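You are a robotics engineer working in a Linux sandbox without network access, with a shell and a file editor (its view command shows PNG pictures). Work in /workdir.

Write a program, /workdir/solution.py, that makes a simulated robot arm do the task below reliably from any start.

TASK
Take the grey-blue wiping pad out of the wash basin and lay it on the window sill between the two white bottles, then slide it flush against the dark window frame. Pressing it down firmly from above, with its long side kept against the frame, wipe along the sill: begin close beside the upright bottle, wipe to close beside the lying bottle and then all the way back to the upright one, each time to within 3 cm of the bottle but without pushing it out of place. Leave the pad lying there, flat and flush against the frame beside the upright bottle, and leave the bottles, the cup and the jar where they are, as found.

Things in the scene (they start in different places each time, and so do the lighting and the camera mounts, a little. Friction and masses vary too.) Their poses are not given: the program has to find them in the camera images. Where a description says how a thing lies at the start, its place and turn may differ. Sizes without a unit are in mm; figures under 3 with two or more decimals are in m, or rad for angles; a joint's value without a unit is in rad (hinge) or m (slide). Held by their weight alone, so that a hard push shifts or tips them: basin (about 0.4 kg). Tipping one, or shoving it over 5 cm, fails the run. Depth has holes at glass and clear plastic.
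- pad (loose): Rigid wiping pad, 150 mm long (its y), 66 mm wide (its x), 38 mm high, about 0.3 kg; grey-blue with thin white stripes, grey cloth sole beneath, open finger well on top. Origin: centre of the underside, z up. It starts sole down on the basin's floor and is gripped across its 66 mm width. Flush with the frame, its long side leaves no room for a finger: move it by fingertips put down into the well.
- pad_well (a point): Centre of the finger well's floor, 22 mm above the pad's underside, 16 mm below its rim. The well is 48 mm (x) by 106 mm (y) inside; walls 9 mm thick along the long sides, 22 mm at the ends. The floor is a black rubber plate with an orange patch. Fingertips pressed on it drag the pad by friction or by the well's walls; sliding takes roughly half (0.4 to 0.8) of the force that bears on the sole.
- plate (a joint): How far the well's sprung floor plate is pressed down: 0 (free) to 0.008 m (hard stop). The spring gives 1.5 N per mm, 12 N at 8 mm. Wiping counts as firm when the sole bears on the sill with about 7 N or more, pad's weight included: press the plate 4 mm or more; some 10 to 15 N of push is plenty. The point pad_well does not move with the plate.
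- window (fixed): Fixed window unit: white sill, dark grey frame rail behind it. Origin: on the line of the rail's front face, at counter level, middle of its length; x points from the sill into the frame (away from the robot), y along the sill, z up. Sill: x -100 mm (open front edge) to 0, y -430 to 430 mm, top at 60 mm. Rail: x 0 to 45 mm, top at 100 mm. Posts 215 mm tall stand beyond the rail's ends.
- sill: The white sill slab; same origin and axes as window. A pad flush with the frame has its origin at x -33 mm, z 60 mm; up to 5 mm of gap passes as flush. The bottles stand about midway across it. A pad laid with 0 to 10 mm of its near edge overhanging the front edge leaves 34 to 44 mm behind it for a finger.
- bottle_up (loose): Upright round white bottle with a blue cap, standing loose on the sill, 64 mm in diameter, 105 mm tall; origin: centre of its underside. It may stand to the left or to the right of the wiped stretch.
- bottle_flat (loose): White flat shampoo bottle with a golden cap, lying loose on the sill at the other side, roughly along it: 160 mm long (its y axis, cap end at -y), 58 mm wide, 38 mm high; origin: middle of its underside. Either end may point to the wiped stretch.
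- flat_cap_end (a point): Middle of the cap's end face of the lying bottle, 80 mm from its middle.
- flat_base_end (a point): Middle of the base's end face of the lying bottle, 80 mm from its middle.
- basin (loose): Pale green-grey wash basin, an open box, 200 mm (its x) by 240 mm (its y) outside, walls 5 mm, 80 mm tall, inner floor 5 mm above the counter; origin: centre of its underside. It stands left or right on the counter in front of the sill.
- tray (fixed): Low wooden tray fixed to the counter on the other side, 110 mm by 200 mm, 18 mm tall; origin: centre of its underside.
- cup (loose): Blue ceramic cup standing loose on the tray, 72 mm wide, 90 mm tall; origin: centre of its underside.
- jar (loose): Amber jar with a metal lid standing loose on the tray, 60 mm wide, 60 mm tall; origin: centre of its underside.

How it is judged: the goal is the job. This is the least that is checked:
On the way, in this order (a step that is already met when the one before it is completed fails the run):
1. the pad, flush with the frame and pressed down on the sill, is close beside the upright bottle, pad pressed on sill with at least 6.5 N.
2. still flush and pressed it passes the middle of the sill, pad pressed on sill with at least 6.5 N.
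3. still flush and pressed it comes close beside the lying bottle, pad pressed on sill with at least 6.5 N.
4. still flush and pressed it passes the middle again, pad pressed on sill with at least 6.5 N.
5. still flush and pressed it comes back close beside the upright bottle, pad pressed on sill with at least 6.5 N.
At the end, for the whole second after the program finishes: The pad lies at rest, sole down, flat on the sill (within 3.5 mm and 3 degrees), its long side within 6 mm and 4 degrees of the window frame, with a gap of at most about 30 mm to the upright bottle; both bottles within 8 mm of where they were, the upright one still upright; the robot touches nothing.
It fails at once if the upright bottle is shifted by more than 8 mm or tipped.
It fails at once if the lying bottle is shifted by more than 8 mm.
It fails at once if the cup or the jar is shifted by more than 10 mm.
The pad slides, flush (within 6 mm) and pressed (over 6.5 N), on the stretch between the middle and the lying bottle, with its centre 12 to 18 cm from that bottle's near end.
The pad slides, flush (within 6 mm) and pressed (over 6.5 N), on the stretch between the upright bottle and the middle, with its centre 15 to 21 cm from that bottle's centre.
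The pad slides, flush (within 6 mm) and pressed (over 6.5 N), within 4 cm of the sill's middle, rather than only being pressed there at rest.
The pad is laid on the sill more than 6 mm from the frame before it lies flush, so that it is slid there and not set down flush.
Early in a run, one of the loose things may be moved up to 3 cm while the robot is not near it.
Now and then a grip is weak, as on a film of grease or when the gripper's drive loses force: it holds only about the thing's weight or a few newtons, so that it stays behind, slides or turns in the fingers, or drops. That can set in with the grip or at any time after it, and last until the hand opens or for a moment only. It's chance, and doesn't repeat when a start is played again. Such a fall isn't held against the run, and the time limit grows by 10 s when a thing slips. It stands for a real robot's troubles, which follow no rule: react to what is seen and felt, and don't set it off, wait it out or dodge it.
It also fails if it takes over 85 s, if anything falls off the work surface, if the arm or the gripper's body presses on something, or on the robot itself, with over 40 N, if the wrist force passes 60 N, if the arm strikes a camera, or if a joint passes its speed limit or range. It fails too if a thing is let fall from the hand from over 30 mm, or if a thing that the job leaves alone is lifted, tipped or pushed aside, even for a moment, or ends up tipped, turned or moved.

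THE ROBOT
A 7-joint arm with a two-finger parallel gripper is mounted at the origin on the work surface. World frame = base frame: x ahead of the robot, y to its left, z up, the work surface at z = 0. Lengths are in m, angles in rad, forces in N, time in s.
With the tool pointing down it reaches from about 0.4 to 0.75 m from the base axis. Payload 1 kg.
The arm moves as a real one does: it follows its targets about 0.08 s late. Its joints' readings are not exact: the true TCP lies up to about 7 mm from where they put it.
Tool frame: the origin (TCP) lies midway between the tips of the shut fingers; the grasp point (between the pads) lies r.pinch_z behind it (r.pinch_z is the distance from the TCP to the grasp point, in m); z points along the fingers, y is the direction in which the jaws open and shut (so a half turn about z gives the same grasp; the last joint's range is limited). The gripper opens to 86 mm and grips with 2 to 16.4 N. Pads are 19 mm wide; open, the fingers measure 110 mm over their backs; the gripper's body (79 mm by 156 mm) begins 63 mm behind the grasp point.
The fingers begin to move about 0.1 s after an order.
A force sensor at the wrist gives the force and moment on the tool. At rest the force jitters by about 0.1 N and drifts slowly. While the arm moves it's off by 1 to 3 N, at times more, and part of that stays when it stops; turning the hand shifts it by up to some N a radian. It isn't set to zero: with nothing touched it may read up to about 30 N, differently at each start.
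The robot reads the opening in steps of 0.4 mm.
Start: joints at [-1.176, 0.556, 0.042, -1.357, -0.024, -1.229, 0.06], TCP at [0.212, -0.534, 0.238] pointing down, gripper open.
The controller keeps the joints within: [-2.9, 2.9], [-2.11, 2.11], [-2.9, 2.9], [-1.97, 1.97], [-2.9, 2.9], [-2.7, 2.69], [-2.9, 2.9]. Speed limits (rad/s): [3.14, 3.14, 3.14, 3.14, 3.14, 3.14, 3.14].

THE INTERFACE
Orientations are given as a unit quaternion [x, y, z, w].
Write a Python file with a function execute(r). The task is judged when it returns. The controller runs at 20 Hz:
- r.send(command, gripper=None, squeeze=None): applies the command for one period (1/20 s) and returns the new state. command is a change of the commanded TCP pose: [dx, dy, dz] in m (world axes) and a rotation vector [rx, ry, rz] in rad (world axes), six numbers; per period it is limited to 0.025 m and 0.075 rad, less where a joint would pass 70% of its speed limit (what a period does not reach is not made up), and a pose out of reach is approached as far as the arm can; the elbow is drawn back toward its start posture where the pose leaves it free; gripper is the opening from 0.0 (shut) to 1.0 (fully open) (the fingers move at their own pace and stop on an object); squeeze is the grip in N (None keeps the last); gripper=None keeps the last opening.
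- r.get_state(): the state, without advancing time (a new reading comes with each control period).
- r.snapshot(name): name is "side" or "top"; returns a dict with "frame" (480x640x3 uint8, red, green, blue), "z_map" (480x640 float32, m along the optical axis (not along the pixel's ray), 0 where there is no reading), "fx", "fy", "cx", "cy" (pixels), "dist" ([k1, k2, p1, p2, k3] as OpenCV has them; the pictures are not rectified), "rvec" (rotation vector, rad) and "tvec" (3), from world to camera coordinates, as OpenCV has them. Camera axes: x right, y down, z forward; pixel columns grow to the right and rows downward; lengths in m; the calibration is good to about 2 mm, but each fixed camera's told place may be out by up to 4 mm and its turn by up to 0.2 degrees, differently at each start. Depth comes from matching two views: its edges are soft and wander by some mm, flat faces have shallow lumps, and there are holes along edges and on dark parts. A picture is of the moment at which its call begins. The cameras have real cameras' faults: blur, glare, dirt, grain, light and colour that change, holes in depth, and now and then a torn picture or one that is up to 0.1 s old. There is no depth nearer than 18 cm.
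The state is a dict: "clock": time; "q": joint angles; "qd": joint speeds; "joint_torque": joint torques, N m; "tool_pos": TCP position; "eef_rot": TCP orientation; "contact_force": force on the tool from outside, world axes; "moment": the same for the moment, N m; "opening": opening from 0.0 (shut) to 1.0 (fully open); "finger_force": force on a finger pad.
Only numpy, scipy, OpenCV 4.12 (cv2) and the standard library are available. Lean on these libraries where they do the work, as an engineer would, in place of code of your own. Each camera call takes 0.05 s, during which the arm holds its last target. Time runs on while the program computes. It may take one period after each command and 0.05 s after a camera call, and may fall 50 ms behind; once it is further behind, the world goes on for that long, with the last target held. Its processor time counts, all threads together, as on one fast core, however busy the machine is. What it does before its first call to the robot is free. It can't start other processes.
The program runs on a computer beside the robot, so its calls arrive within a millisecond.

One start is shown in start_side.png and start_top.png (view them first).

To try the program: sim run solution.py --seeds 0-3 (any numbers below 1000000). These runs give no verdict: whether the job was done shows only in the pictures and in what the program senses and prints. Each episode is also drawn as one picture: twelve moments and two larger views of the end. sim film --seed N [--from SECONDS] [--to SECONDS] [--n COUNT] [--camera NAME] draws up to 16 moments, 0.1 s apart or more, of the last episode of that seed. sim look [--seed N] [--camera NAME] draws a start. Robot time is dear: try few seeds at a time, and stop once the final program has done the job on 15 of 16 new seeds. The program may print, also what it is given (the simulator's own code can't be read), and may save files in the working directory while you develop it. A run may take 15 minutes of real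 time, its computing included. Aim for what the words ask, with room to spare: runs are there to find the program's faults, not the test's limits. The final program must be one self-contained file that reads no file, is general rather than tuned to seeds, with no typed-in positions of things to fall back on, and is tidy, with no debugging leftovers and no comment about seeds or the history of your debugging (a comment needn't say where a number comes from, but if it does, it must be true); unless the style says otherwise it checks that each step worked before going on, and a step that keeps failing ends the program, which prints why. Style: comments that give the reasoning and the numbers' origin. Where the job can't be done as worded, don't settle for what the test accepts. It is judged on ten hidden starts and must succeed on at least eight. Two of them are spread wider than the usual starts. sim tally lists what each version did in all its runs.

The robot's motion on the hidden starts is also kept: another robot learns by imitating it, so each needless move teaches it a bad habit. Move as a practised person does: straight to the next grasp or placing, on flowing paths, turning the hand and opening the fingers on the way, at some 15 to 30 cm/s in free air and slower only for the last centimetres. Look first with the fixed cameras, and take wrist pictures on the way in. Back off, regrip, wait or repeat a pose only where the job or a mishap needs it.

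View /workdir/start_side.png

View /workdir/start_top.png

```bash
cd /workdir; ls -la; sim --help; nproc; python3 -c "import matplotlib; print(matplotlib.__version__)"; python3 -V
```

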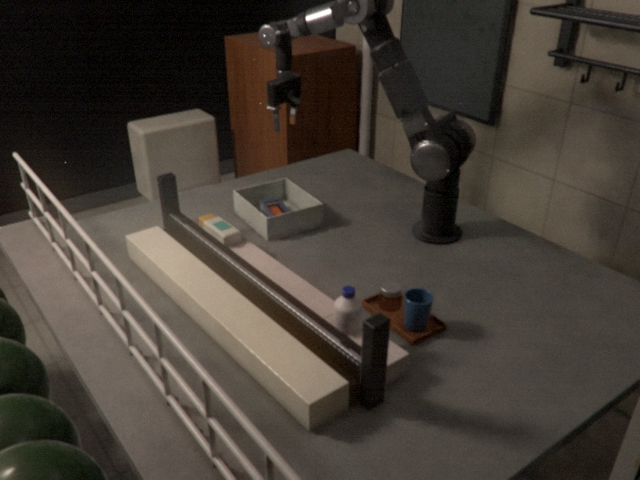

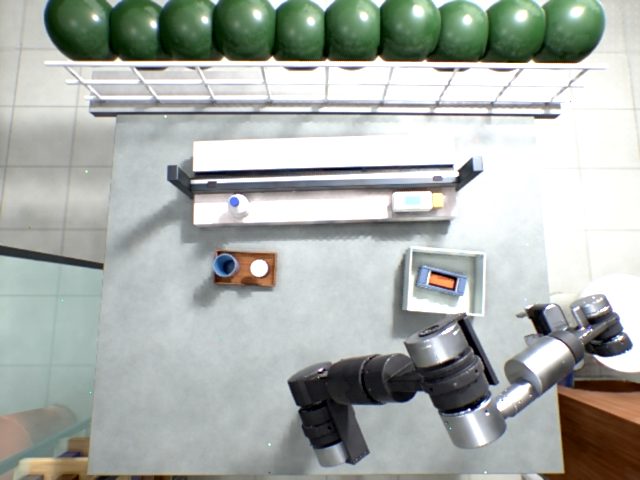

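```text
total 804
drwxr-xr-x  3 agent agent   4096 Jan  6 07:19 .
drwxr-xr-x 23 root  root    4096 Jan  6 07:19 ..
drwxr-xr-x  2 agent agent   4096 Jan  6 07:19 pics
-rw-r--r--  1 agent agent 460416 Jan  1  1970 start_side.png
-rw-r--r--  1 agent agent 347470 Jan  1  1970 start_top.png
usage: sim [-h] {run,look,film,tally} ...

positional arguments:
  {run,look,film,tally}

options:
  -h, --help            show this help message and exit
4
Python 3.13.15
Traceback (most recent call last):
  File "<string>", line 1, in <module>
    import matplotlib; print(matplotlib.__version__)
    ^^^^^^^^^^^^^^^^^
ModuleNotFoundError: No module named 'matplotlib'
```

```bash
cd /workdir; for c in run look film tally; do sim $c --help; done; mkdir -p dev data
cat > dev/grab.py <<'E'
import numpy as np, pickle, time, os
def execute(r):
    s=r.get_state(); print(s, r.pinch_z, [a for a in dir(r) if not a.startswith('_')])
    d={'s':s,'top':[r.snapshot('top') for _ in range(3)],'side':[r.snapshot('side') for _ in range(2)]}
    n=len(os.listdir('data'))
    pickle.dump(d,open('data/g%d_%d.pkl'%(n,os.getpid()),'wb'))
    print(n,{k:v for k,v in d['top'][0].items() if k not in('frame','z_map')})
E
sim run dev/grab.py --seeds 0-1; ls data pics
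```

```text
usage: sim run [-h] [--seeds SEEDS] [--film] program

positional arguments:
  program

options:
  -h, --help     show this help message and exit
  --seeds SEEDS
  --film
usage: sim look [-h] [--seed SEED] [--camera CAMERA]

options:
  -h, --help       show this help message and exit
  --seed SEED
  --camera CAMERA
usage: sim film [-h] [--seed SEED] [--from START] [--to STOP] [--n N]
                [--camera CAMERA]

options:
  -h, --help       show this help message and exit
  --seed SEED
  --from START
  --to STOP
  --n N
  --camera CAMERA
usage: sim tally [-h] [program]

positional arguments:
  program

options:
  -h, --help  show this help message and exit
seed 0: ran (1.55 s)
  peaks (forces smoothed over 0.04 s; joint_speed as a share of its limit): {'wrist_N': 0.15, 'joint_speed': 0.0}
  printed:
    {'clock': 0.0, 'q': array([-1.17650727,  0.55586134,  0.04356853, -1.36549571, -0.02160932,
           -1.22942163,  0.06033422]), 'qd': array([-0.00558801, -0.00074838, -0.00334901,  0.00036274, -0.00234549,
           -0.00032439,  0.00030996]), 'joint_torque': array([-8.77862087e-02, -4.00229387e+01, -1.69732680e+00,  9.05524945e+00,
           -6.35482065e-01, -6.07655309e-02,  1.53527834e-02]), 'tool_pos': array([ 0.21179042, -0.53065298,  0.23545745]), 'eef_rot': array([ 0.82746618, -0.56149724, -0.0030396 , -0.00336703]), 'contact_force': array([ 2.17336179,  4.11091775, -6.88155871]), 'moment': array([ 0.13103779, -0.00975525,  0.03264199]), 'finger_force': 0.0, 'opening': 1.0016366612111294} 0.0115 ['Unreachable', 'get_state', 'pinch_z', 'send', 'snapshot']
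    1 {'fx': 390.7, 'fy': 390.15, 'cx': 324.14, 'cy': 242.49, 'dist': array([-0.05513,  0.06234, -0.00062,  0.00087, -0.02063]), 'rvec': array([ 2.12791658, -2.14016967,  0.18330934]), 'tvec': array([0.01644892, 0.48261784, 1.21110726])}
seed 1: ran (1.55 s)
  peaks (forces smoothed over 0.04 s; joint_speed as a share of its limit): {'wrist_N': 0.15, 'joint_speed': 0.0}
  printed:
    {'clock': 0.0, 'q': array([-1.17648607,  0.55588076,  0.04353898, -1.36551681, -0.02160333,
           -1.22936558,  0.06029233]), 'qd': array([-0.00550042, -0.00052595, -0.00220632,  0.00088088, -0.00227031,
           -0.00077901,  0.00048155]), 'joint_torque': array([-8.55844751e-02, -4.00065558e+01, -1.68945089e+00,  9.07475156e+00,
           -6.20888306e-01, -5.44733153e-02,  1.50962698e-02]), 'tool_pos': array([ 0.21179167, -0.53065765,  0.23544063]), 'eef_rot': array([ 0.82747638, -0.56148227, -0.00303541, -0.00335946]), 'contact_force': array([ 0.59387122, -3.96631716, -1.77577808]), 'moment': array([ 0.01493461, -0.01272575,  0.00769108]), 'finger_force': 0.0, 'opening': 1.0016366612111294} 0.0115 ['Unreachable', 'get_state', 'pinch_z', 'send', 'snapshot']
    0 {'fx': 390.7, 'fy': 390.15, 'cx': 324.14, 'cy': 242.49, 'dist': array([-0.05513,  0.06234, -0.00062,  0.00087, -0.02063]), 'rvec': array([ 2.10650158, -2.14958066,  0.18721795]), 'tvec': array([0.03618067, 0.48067723, 1.23221755])}
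2 run
data:
g0_864.pkl
g1_863.pkl

pics:
```

```bash
cd /workdir; sed -i 's/; print(s, r.pinch_z.*//; /print(n/d' dev/grab.py; sim run dev/grab.py --seeds 2-11 | grep seed; ls data pics
cat > dev/view.py <<'E'
import numpy as np, pickle, glob, cv2
fs=sorted(glob.glob('data/g*.pkl'))
ims=[]
for f in fs:
    d=pickle.load(open(f,'rb')); ims.append(d['top'][0]['frame'][:,:,::-1])
cv2.imwrite('pics/all.png',np.vstack([np.hstack(ims[i:i+3]) for i in range(0,12,3)]))
E
python3 dev/view.py
```

View /workdir/pics/all.png

```text
seed 2: ran (1.55 s)
seed 3: ran (1.55 s)
seed 4: ran (1.55 s)
seed 5: ran (1.55 s)
seed 6: ran (1.55 s)
seed 7: ran (1.55 s)
seed 8: ran (1.55 s)
seed 9: ran (1.55 s)
seed 10: ran (1.55 s)
seed 11: ran (1.55 s)
data:
g0_864.pkl
g10_4185.pkl
g11_4301.pkl
g1_863.pkl
g2_1599.pkl
g3_1603.pkl
g4_1600.pkl
g5_1604.pkl
g6_2874.pkl
g7_2883.pkl
g8_2877.pkl
g9_2880.pkl

pics:
```

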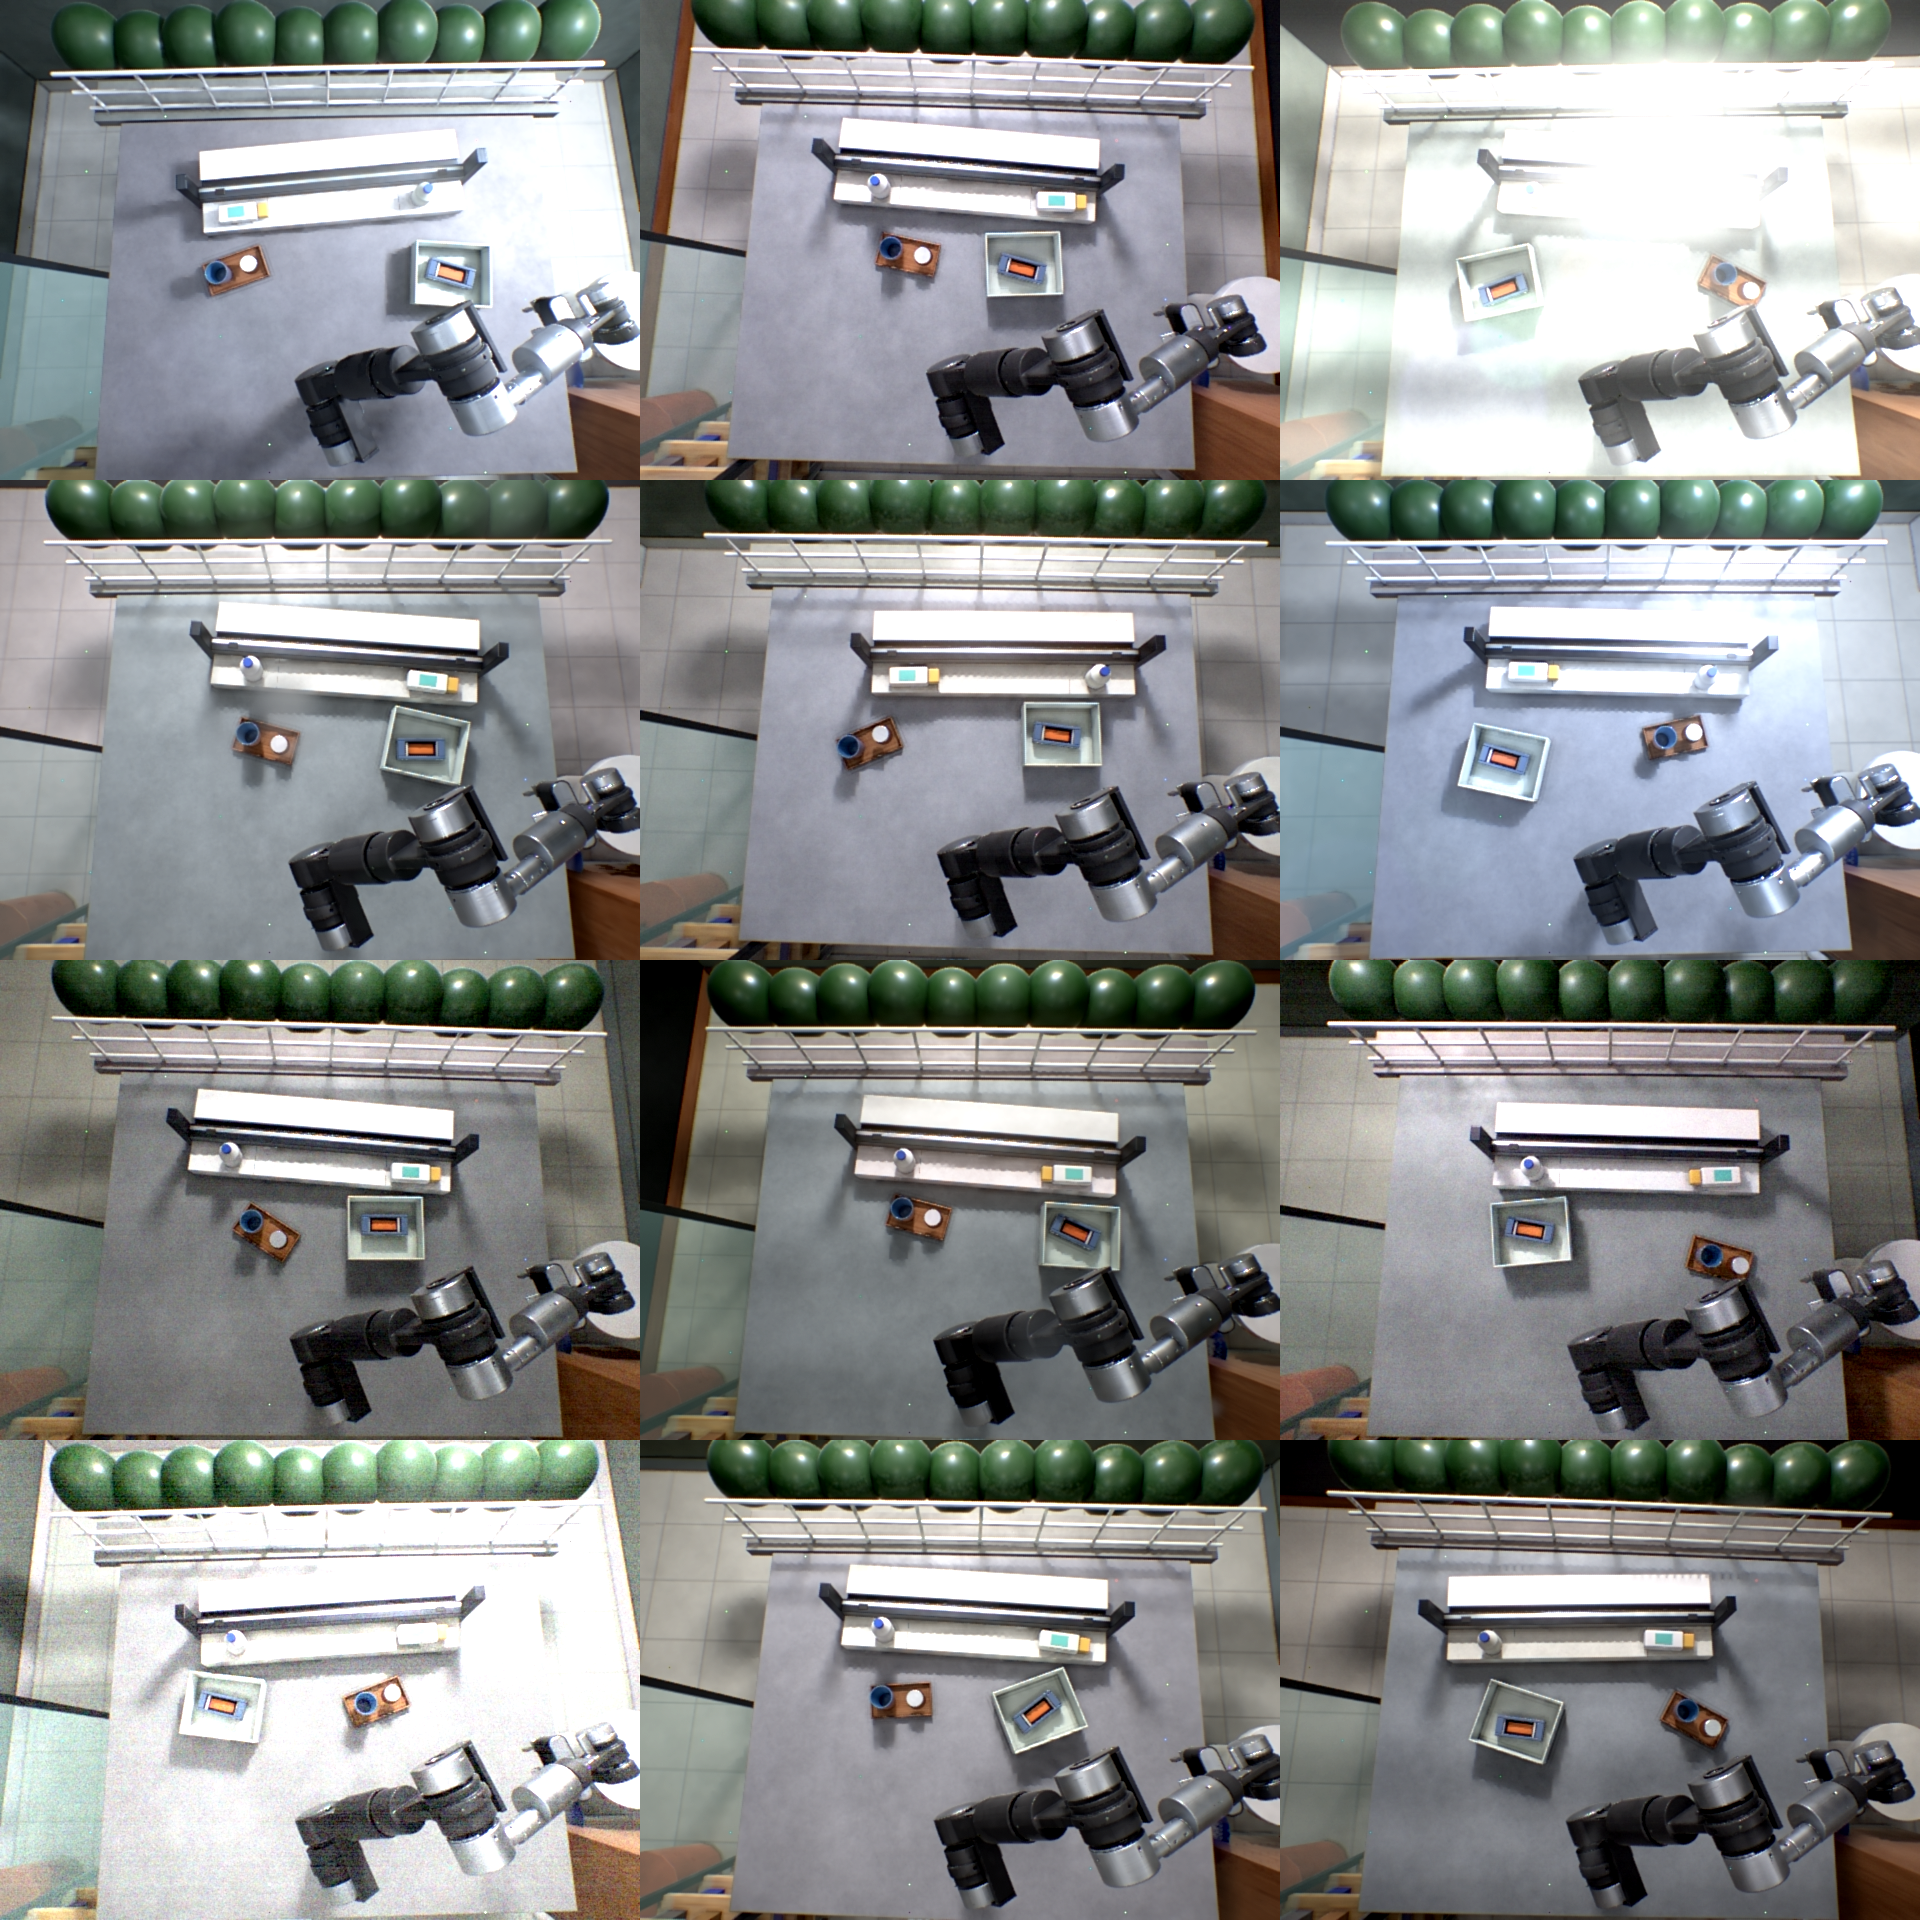

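```bash
cd /workdir; cat > dev/common.py <<'E'
import numpy as np, pickle, glob, cv2
fs=sorted(glob.glob('data/g*.pkl'))
def load(i): return pickle.load(open(fs[i],'rb'))
def cloud(s):
    K=np.array([[s['fx'],0,s['cx']],[0,s['fy'],s['cy']],[0,0,1]])
    u,v=np.meshgrid(np.arange(640.),np.arange(480.))
    n=cv2.undistortPoints(np.stack([u,v],-1).reshape(-1,1,2),K,s['dist']).reshape(480,640,2)
    R=cv2.Rodrigues(s['rvec'])[0]
    z=s['z_map'][...,None]
    P=(np.concatenate([n*z,z],-1)-s['tvec'])@R
    P[s['z_map']<=0]=np.nan
    return P
def col(z,lo=-.01,hi=.13):
    im=cv2.applyColorMap(np.clip(np.nan_to_num((z-lo)/(hi-lo))*255,0,255).astype(np.uint8),cv2.COLORMAP_TURBO); im[np.isnan(z)]=0; return im
E
cat > dev/view.py <<'E'
from common import *
rows=[]
for i in [0,2,6,9]:
    d=load(i); s=d['top'][0]; P=cloud(s)
    R=cv2.Rodrigues(s['rvec'])[0]; print(-R.T@s['tvec'], -cv2.Rodrigues(d['side'][0]['rvec'])[0].T@d['side'][0]['tvec'], d['side'][0]['fx'])
    c=(slice(110,340),slice(160,520))
    rows.append(cv2.resize(np.hstack([s['frame'][c][:,:,::-1],col(P[c][...,2])]),None,fx=2.5,fy=2.5,interpolation=cv2.INTER_NEAREST))
cv2.imwrite('pics/a.png',np.vstack(rows))
rows=[]
for i in [0,2,6,9]:
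    d=load(i); s=d['side'][0]; P=cloud(s)
    c=(slice(140,440),slice(100,480))
    rows.append(cv2.resize(np.hstack([s['frame'][c][:,:,::-1],col(P[c][...,2])]),None,fx=2,fy=2,interpolation=cv2.INTER_NEAREST))
cv2.imwrite('pics/b.png',np.vstack(rows))
E
python3 dev/view.py
```

View /workdir/pics/a.png

View /workdir/pics/b.png

```text
[0.25684777 0.0268223  1.29770163] [1.3318395  1.14039489 0.90849797] 608.4
[0.26386159 0.01937289 1.30743731] [1.33836424 1.12396584 0.93469374] 608.4
[0.26652388 0.04473407 1.30077653] [1.32755964 1.14309403 0.92990088] 608.4
[0.26490905 0.02566319 1.30140774] [1.34581369 1.14174721 0.91765487] 608.4
```

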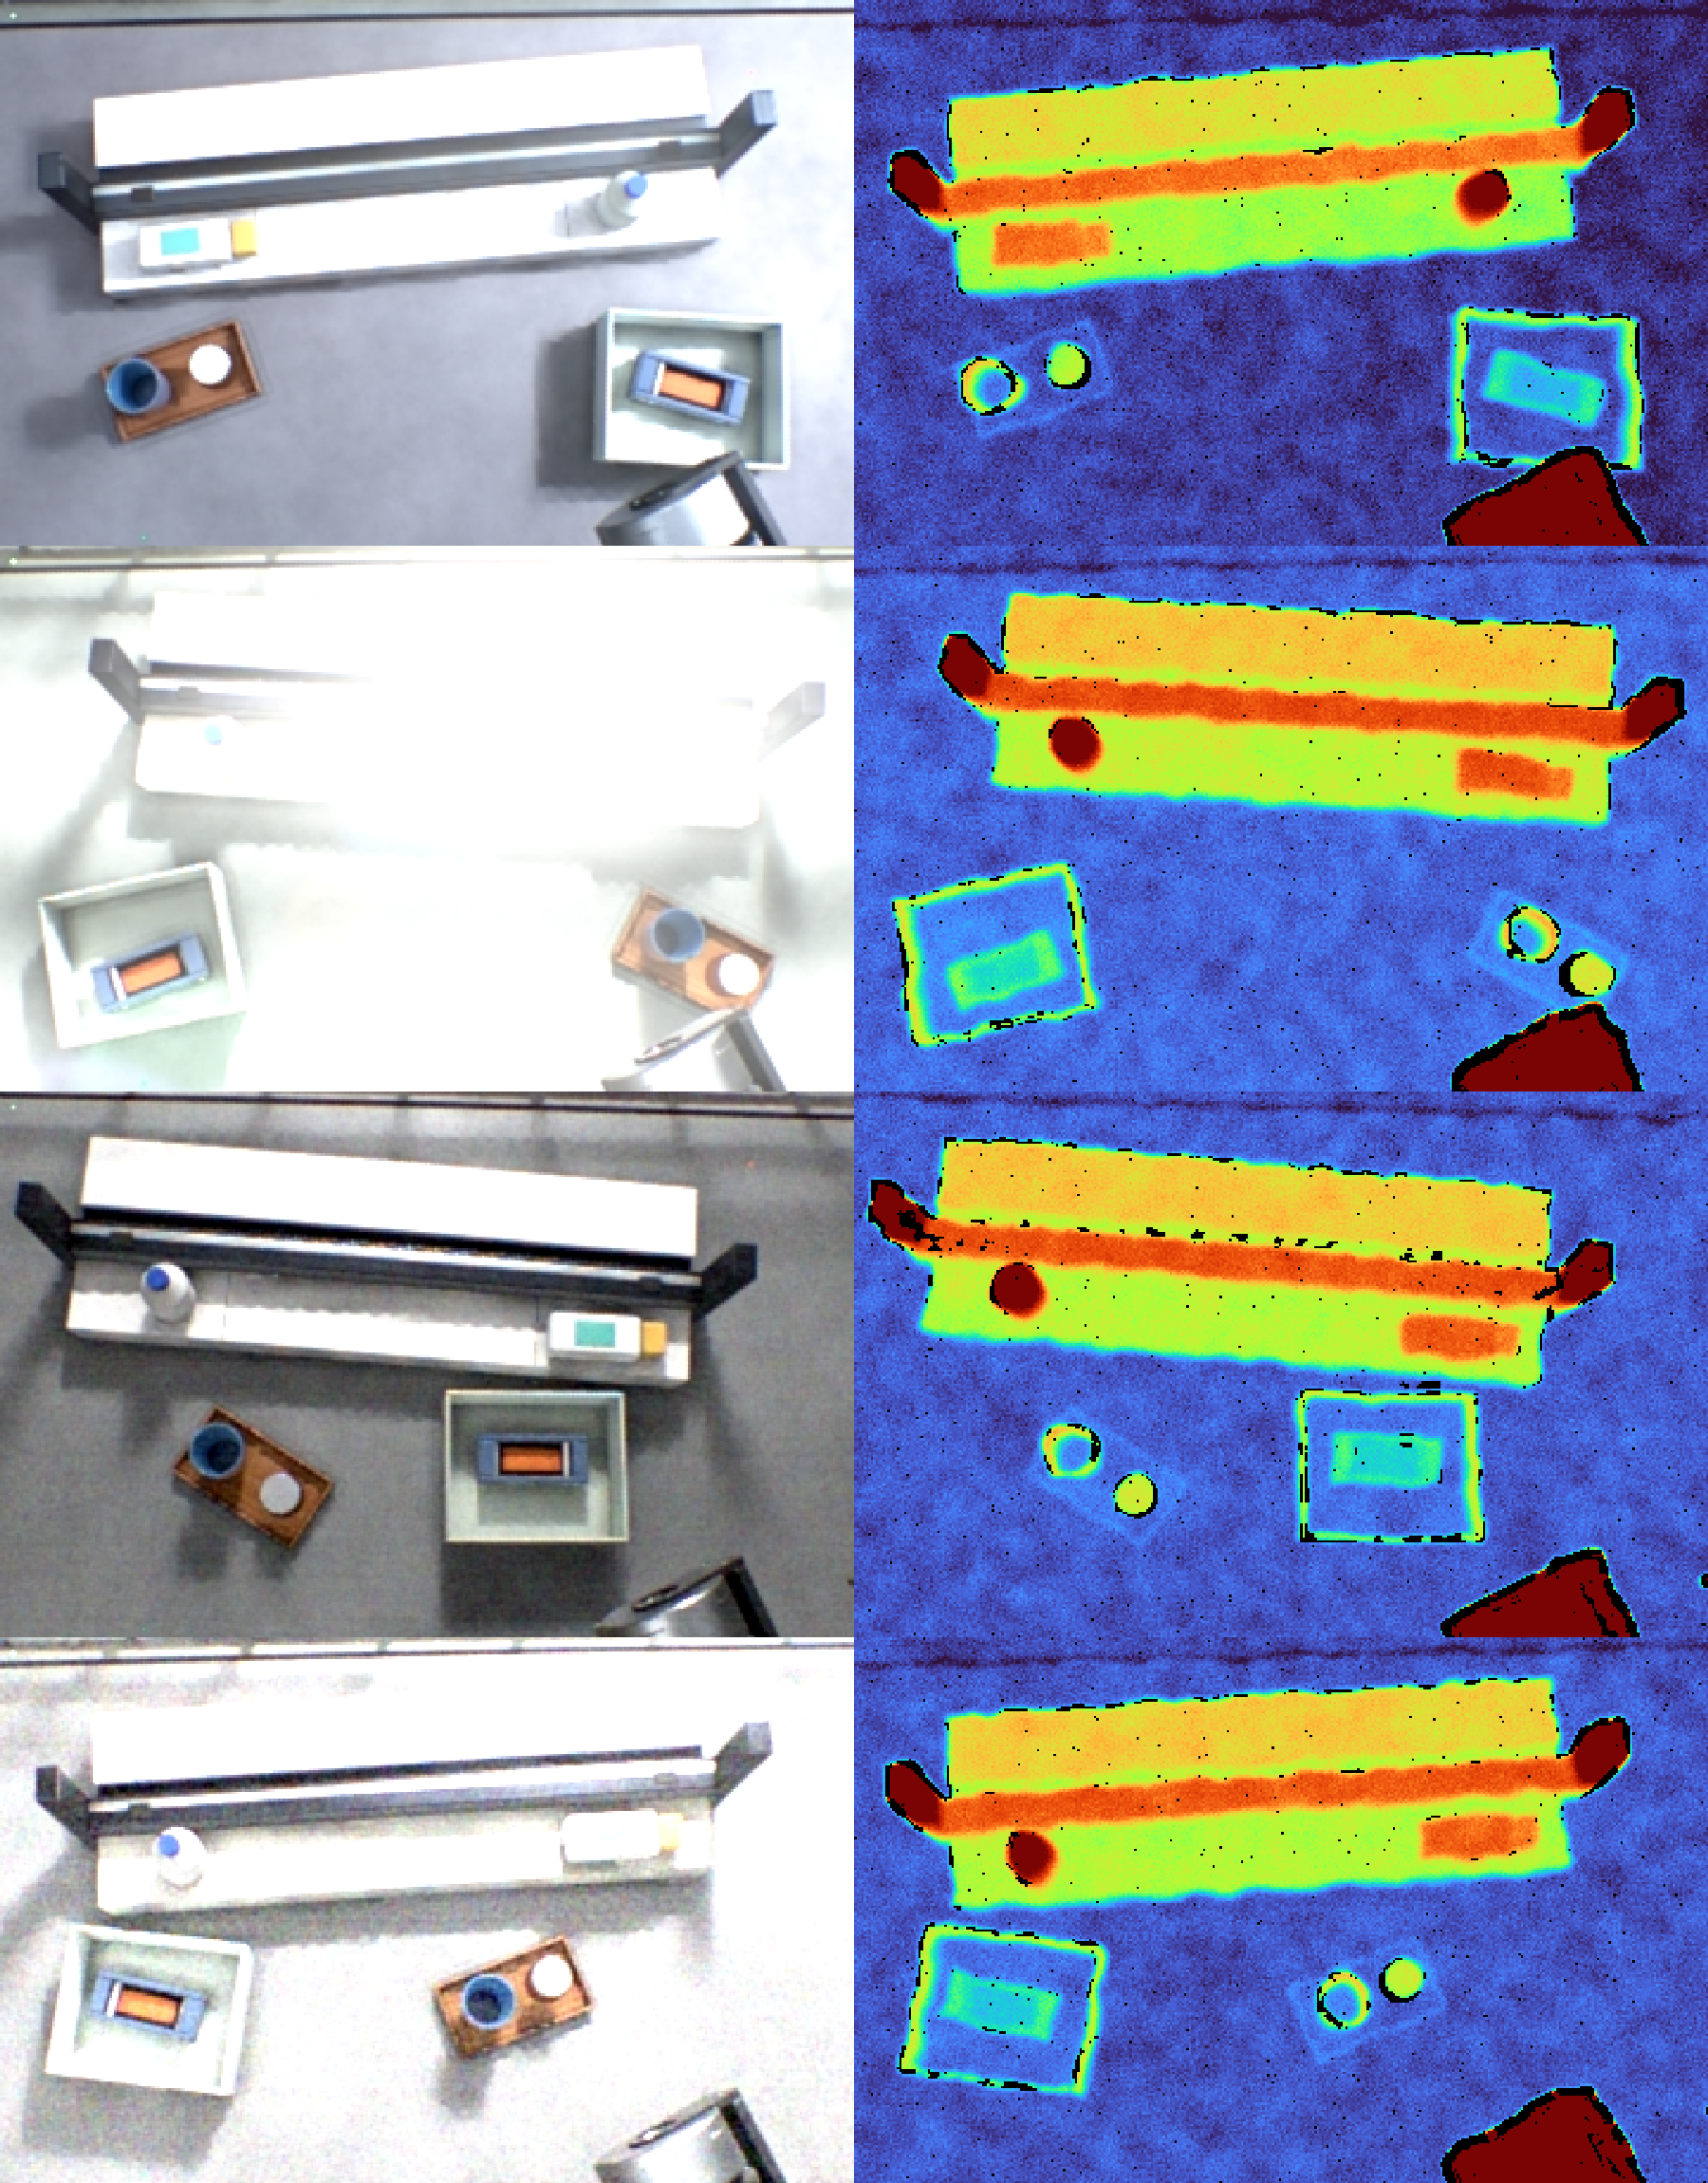

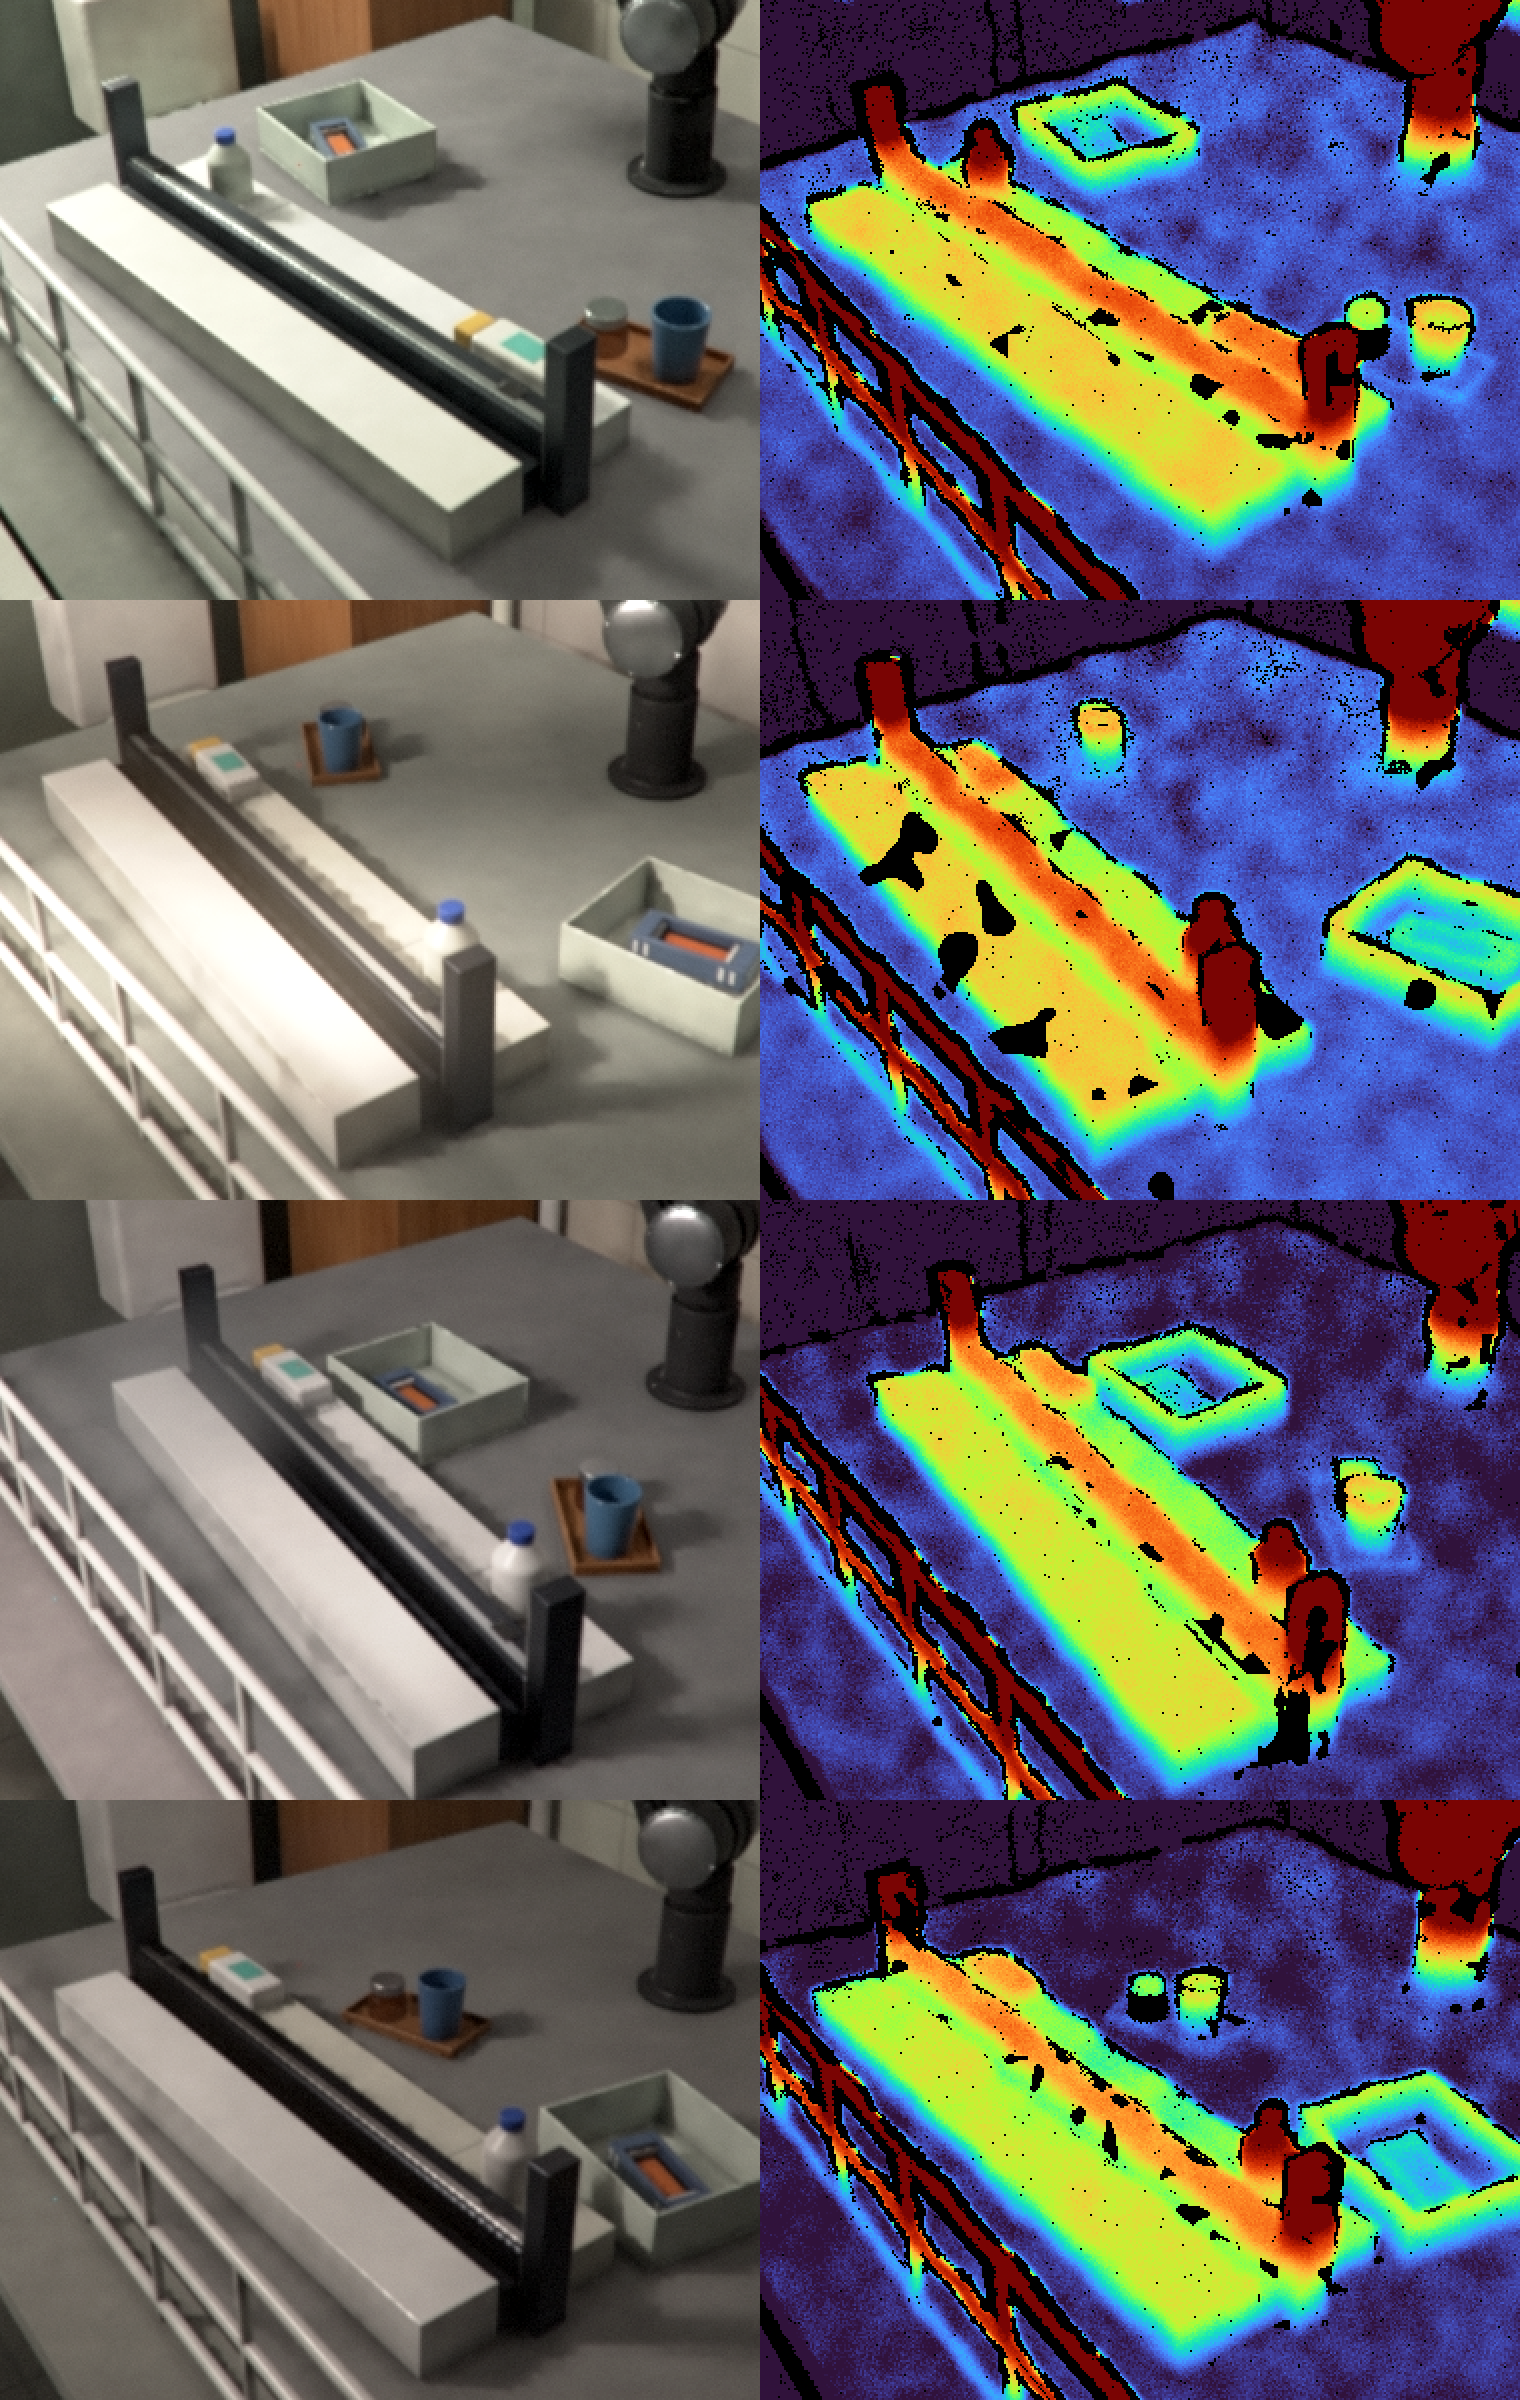

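```bash
cd /workdir; cat > dev/view.py <<'E'
from common import *
d=load(4)
def z(s,c,k):
    P=cloud(s)
    return cv2.resize(np.hstack([s['frame'][c][:,:,::-1],col(P[c][...,2],0,.17)]),None,fx=k,fy=k,interpolation=cv2.INTER_CUBIC)
a=z(d['top'][0],(slice(170,300),slice(370,480)),7)
b=z(d['top'][0],(slice(170,220),slice(200,310)),7)
e=z(load(2)['side'][0],(slice(270,360),slice(290,400)),7)
cv2.imwrite('pics/a.png',np.vstack([a,b,e]))
np.set_printoptions(linewidth=250,precision=0,suppress=True)
for s in d['top']:
    P=cloud(s); print(P[120:230,330,2]*1000)
print(P[120:230,330,0]*1000)
print(P[196,215:310,2]*1000)
print(P[180:215,465,2]*1000);print(P[190,445:485,2]*1000)
for i in range(12):
    d=load(i);P=cloud(d['top'][0]).reshape(-1,3); m=(abs(P[:,2])<.015)&(P[:,0]>.15)&(P[:,0]<.8)&(abs(P[:,1])<.55)
    print(np.linalg.lstsq(np.c_[P[m,:2]-[.45,0],np.ones(m.sum())],P[m,2])[0]*1000, np.nanstd(d['top'][0]['z_map'][300:350,150:250]-d['top'][1]['z_map'][300:350,150:250]))
E
python3 dev/view.py
```

View /workdir/pics/a.png

```text
[-10.  -4.   0.  -2.   1.  -6.  -4.  -7.  -2.   2.  23.  49.  57.  66.  66.  73.  79.  72.  71.  75.  74.  72.  76.  73.  71.  78.  72.  73.  74.  73.  66.  74.  74.  74.  72.  71.  68.  72.  71.  73.  63.  69.  63.  59.  57.  53.  61.  75.  85.
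  92.  98.  92.  86.  93.  90.  91.  92.  93.  88.  88.  80.  68.  65.  65.  53.  59.  57.  58.  57.  57.  56.  58.  57.  58.  56.  56.  54.  56.  59.  53.  52.  54.  50.  54.  54.  52.  51.  52.  56.  60.  55.  52.  53.  45.  35.  20.   9.  -4.
  -0.  -6.  -5.  -5.  -1. -11.  -3.  -0.  -4.  -3. -10.  -6.]
[-2. -6. -8.  0. -5. -4. -8. -6. -2.  2. 15. nan 61. 64. 68. 68. 71. 69. 76. 74. 72. 76. 70. 70. 78. 73. 73. 77. 72. 72. 72. 69. 73. 71. 71. 78. 65. 71. 68. 68. 69. 66. 58. 60. 58. 57. 54. 72. 87. 95. 96. 96. 91. 94. 88. 90. 95. 94. 92. 86. 80. 74.
 66. 58. 59. 54. 55. 56. 60. 57. 56. 56. 57. 53. 56. 61. 58. 58. 62. 59. 54. 50. 53. 53. 57. 55. 53. 53. 52. 51. 54. 52. 57. 41. 36. 21.  9. -0. -3. -2. -4. -3. -5. -8.  1. -8. -3. -6. -4. -6.]
[-3. -2. -7. -3. -4. -9. -5. -5. -1. -1. 19. 49. 61. 69. 70. 73. 77. 76. 79. 74. 76. 77. 81. 75. 77. 73. 74. 70. 73. 70. 69. 68. 73. 71. 71. 74. 70. 70. 70. 72. 68. 66. 58. 56. 59. 58. 70. 81. 93. 89. 94. 94. 93. 93. 95. 98. 96. 96. 94. 90. 82. 77.
 72. 62. 60. 58. 53. 53. 58. 55. 57. 61. 56. 57. 56. 56. 54. 55. 54. 55. 56. 52. 48. 54. 52. 53. 56. 55. 54. 53. 55. 54. 53. 47. 39. 27. 19. 10.  0.  2. -2. -5. -3. -4. -7. -8. -3. -7. -7. -6.]
[910. 906. 905. 899. 896. 894. 888. 884. 879. 875. 862. 845. 836. 829. 825. 820. 815. 812. 807. 806. 801. 797. 792. 791. 787. 785. 781. 779. 774. 772. 769. 766. 761. 758. 754. 750. 748. 745. 741. 737. 735. 732. 732. 729. 724. 721. 713. 706. 699.
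 696. 691. 688. 685. 682. 678. 673. 671. 668. 665. 663. 662. 660. 658. 658. 655. 652. 651. 647. 642. 640. 636. 631. 629. 625. 622. 619. 616. 613. 609. 606. 602. 600. 597. 592. 590. 586. 582. 579. 576. 573. 569. 566. 562. 561. 559. 558. 556. 555.
 554. 550. 547. 544. 540. 537. 534. 531. 527. 524. 520. 517.]
[ -7.  -7.  -6.  -5.  -3.  -6.  -7.  -3.  -8.  -2. -11.  -8.  -5.  -8.  -4.   7.  18.  39.  57.  58.  58.  57.  53.  58.  62.  59.  56.  59.  57.  63.  59.  63.  74.  83.  90.  92.  95.  94.  94.  98. 101.  96.  98.  93.  95.  96.  93.  92.  95.
  98.  96.  94.  91.  94.  94.  93.  92.  94.  92.  96.  97.  92.  97.  93.  98.  95.  93.  94.  95.  94.  96.  91.  89.  93.  86.  90.  90.  90.  90.  92.  87.  94.  89.  86.  77.  65.  54.  54.  53.  52.  52.  52.  56.  51.  53.]
[ 95.  87.  80.  76.  82.  90. 113. 139. 151. 159. 159. 157. 163. 160. 161. 155. 148. 142. 138. 134. 125. 111.  nan  nan  68.  57.  58.  57.  57.  60.  61.  52.  58.  53.  37.]
[ 56.  59.  54.  59.  61.  nan  nan  nan 113. 116. 126. 124. 131. 138. 141. 152. 156. 159. 162. 166. 159. 156. 145.  nan  nan  62.  55.  58.  59.  58.  55.  59.  57.  62.  nan  55.  58.  55.  61.  54.]
[-0.  3. -0.] 0.113660276
[3. 1. 0.] 0.11021262
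[-3. -0.  7.] 0.20925124
[ 3. -1. -2.] 0.104749806
[ 3. -4. -3.] 0.11784163
[ 1.  2. -2.] 0.19573346
[ 3. -1.  5.] 0.09602678
[ 2. -3.  0.] 0.12391721
[ 4. -3. -2.] 0.16960523
[4. 1. 4.] 0.12149742
[ 5. -1. -3.] 0.118624866
[0. 1. 3.] 0.17871885
```

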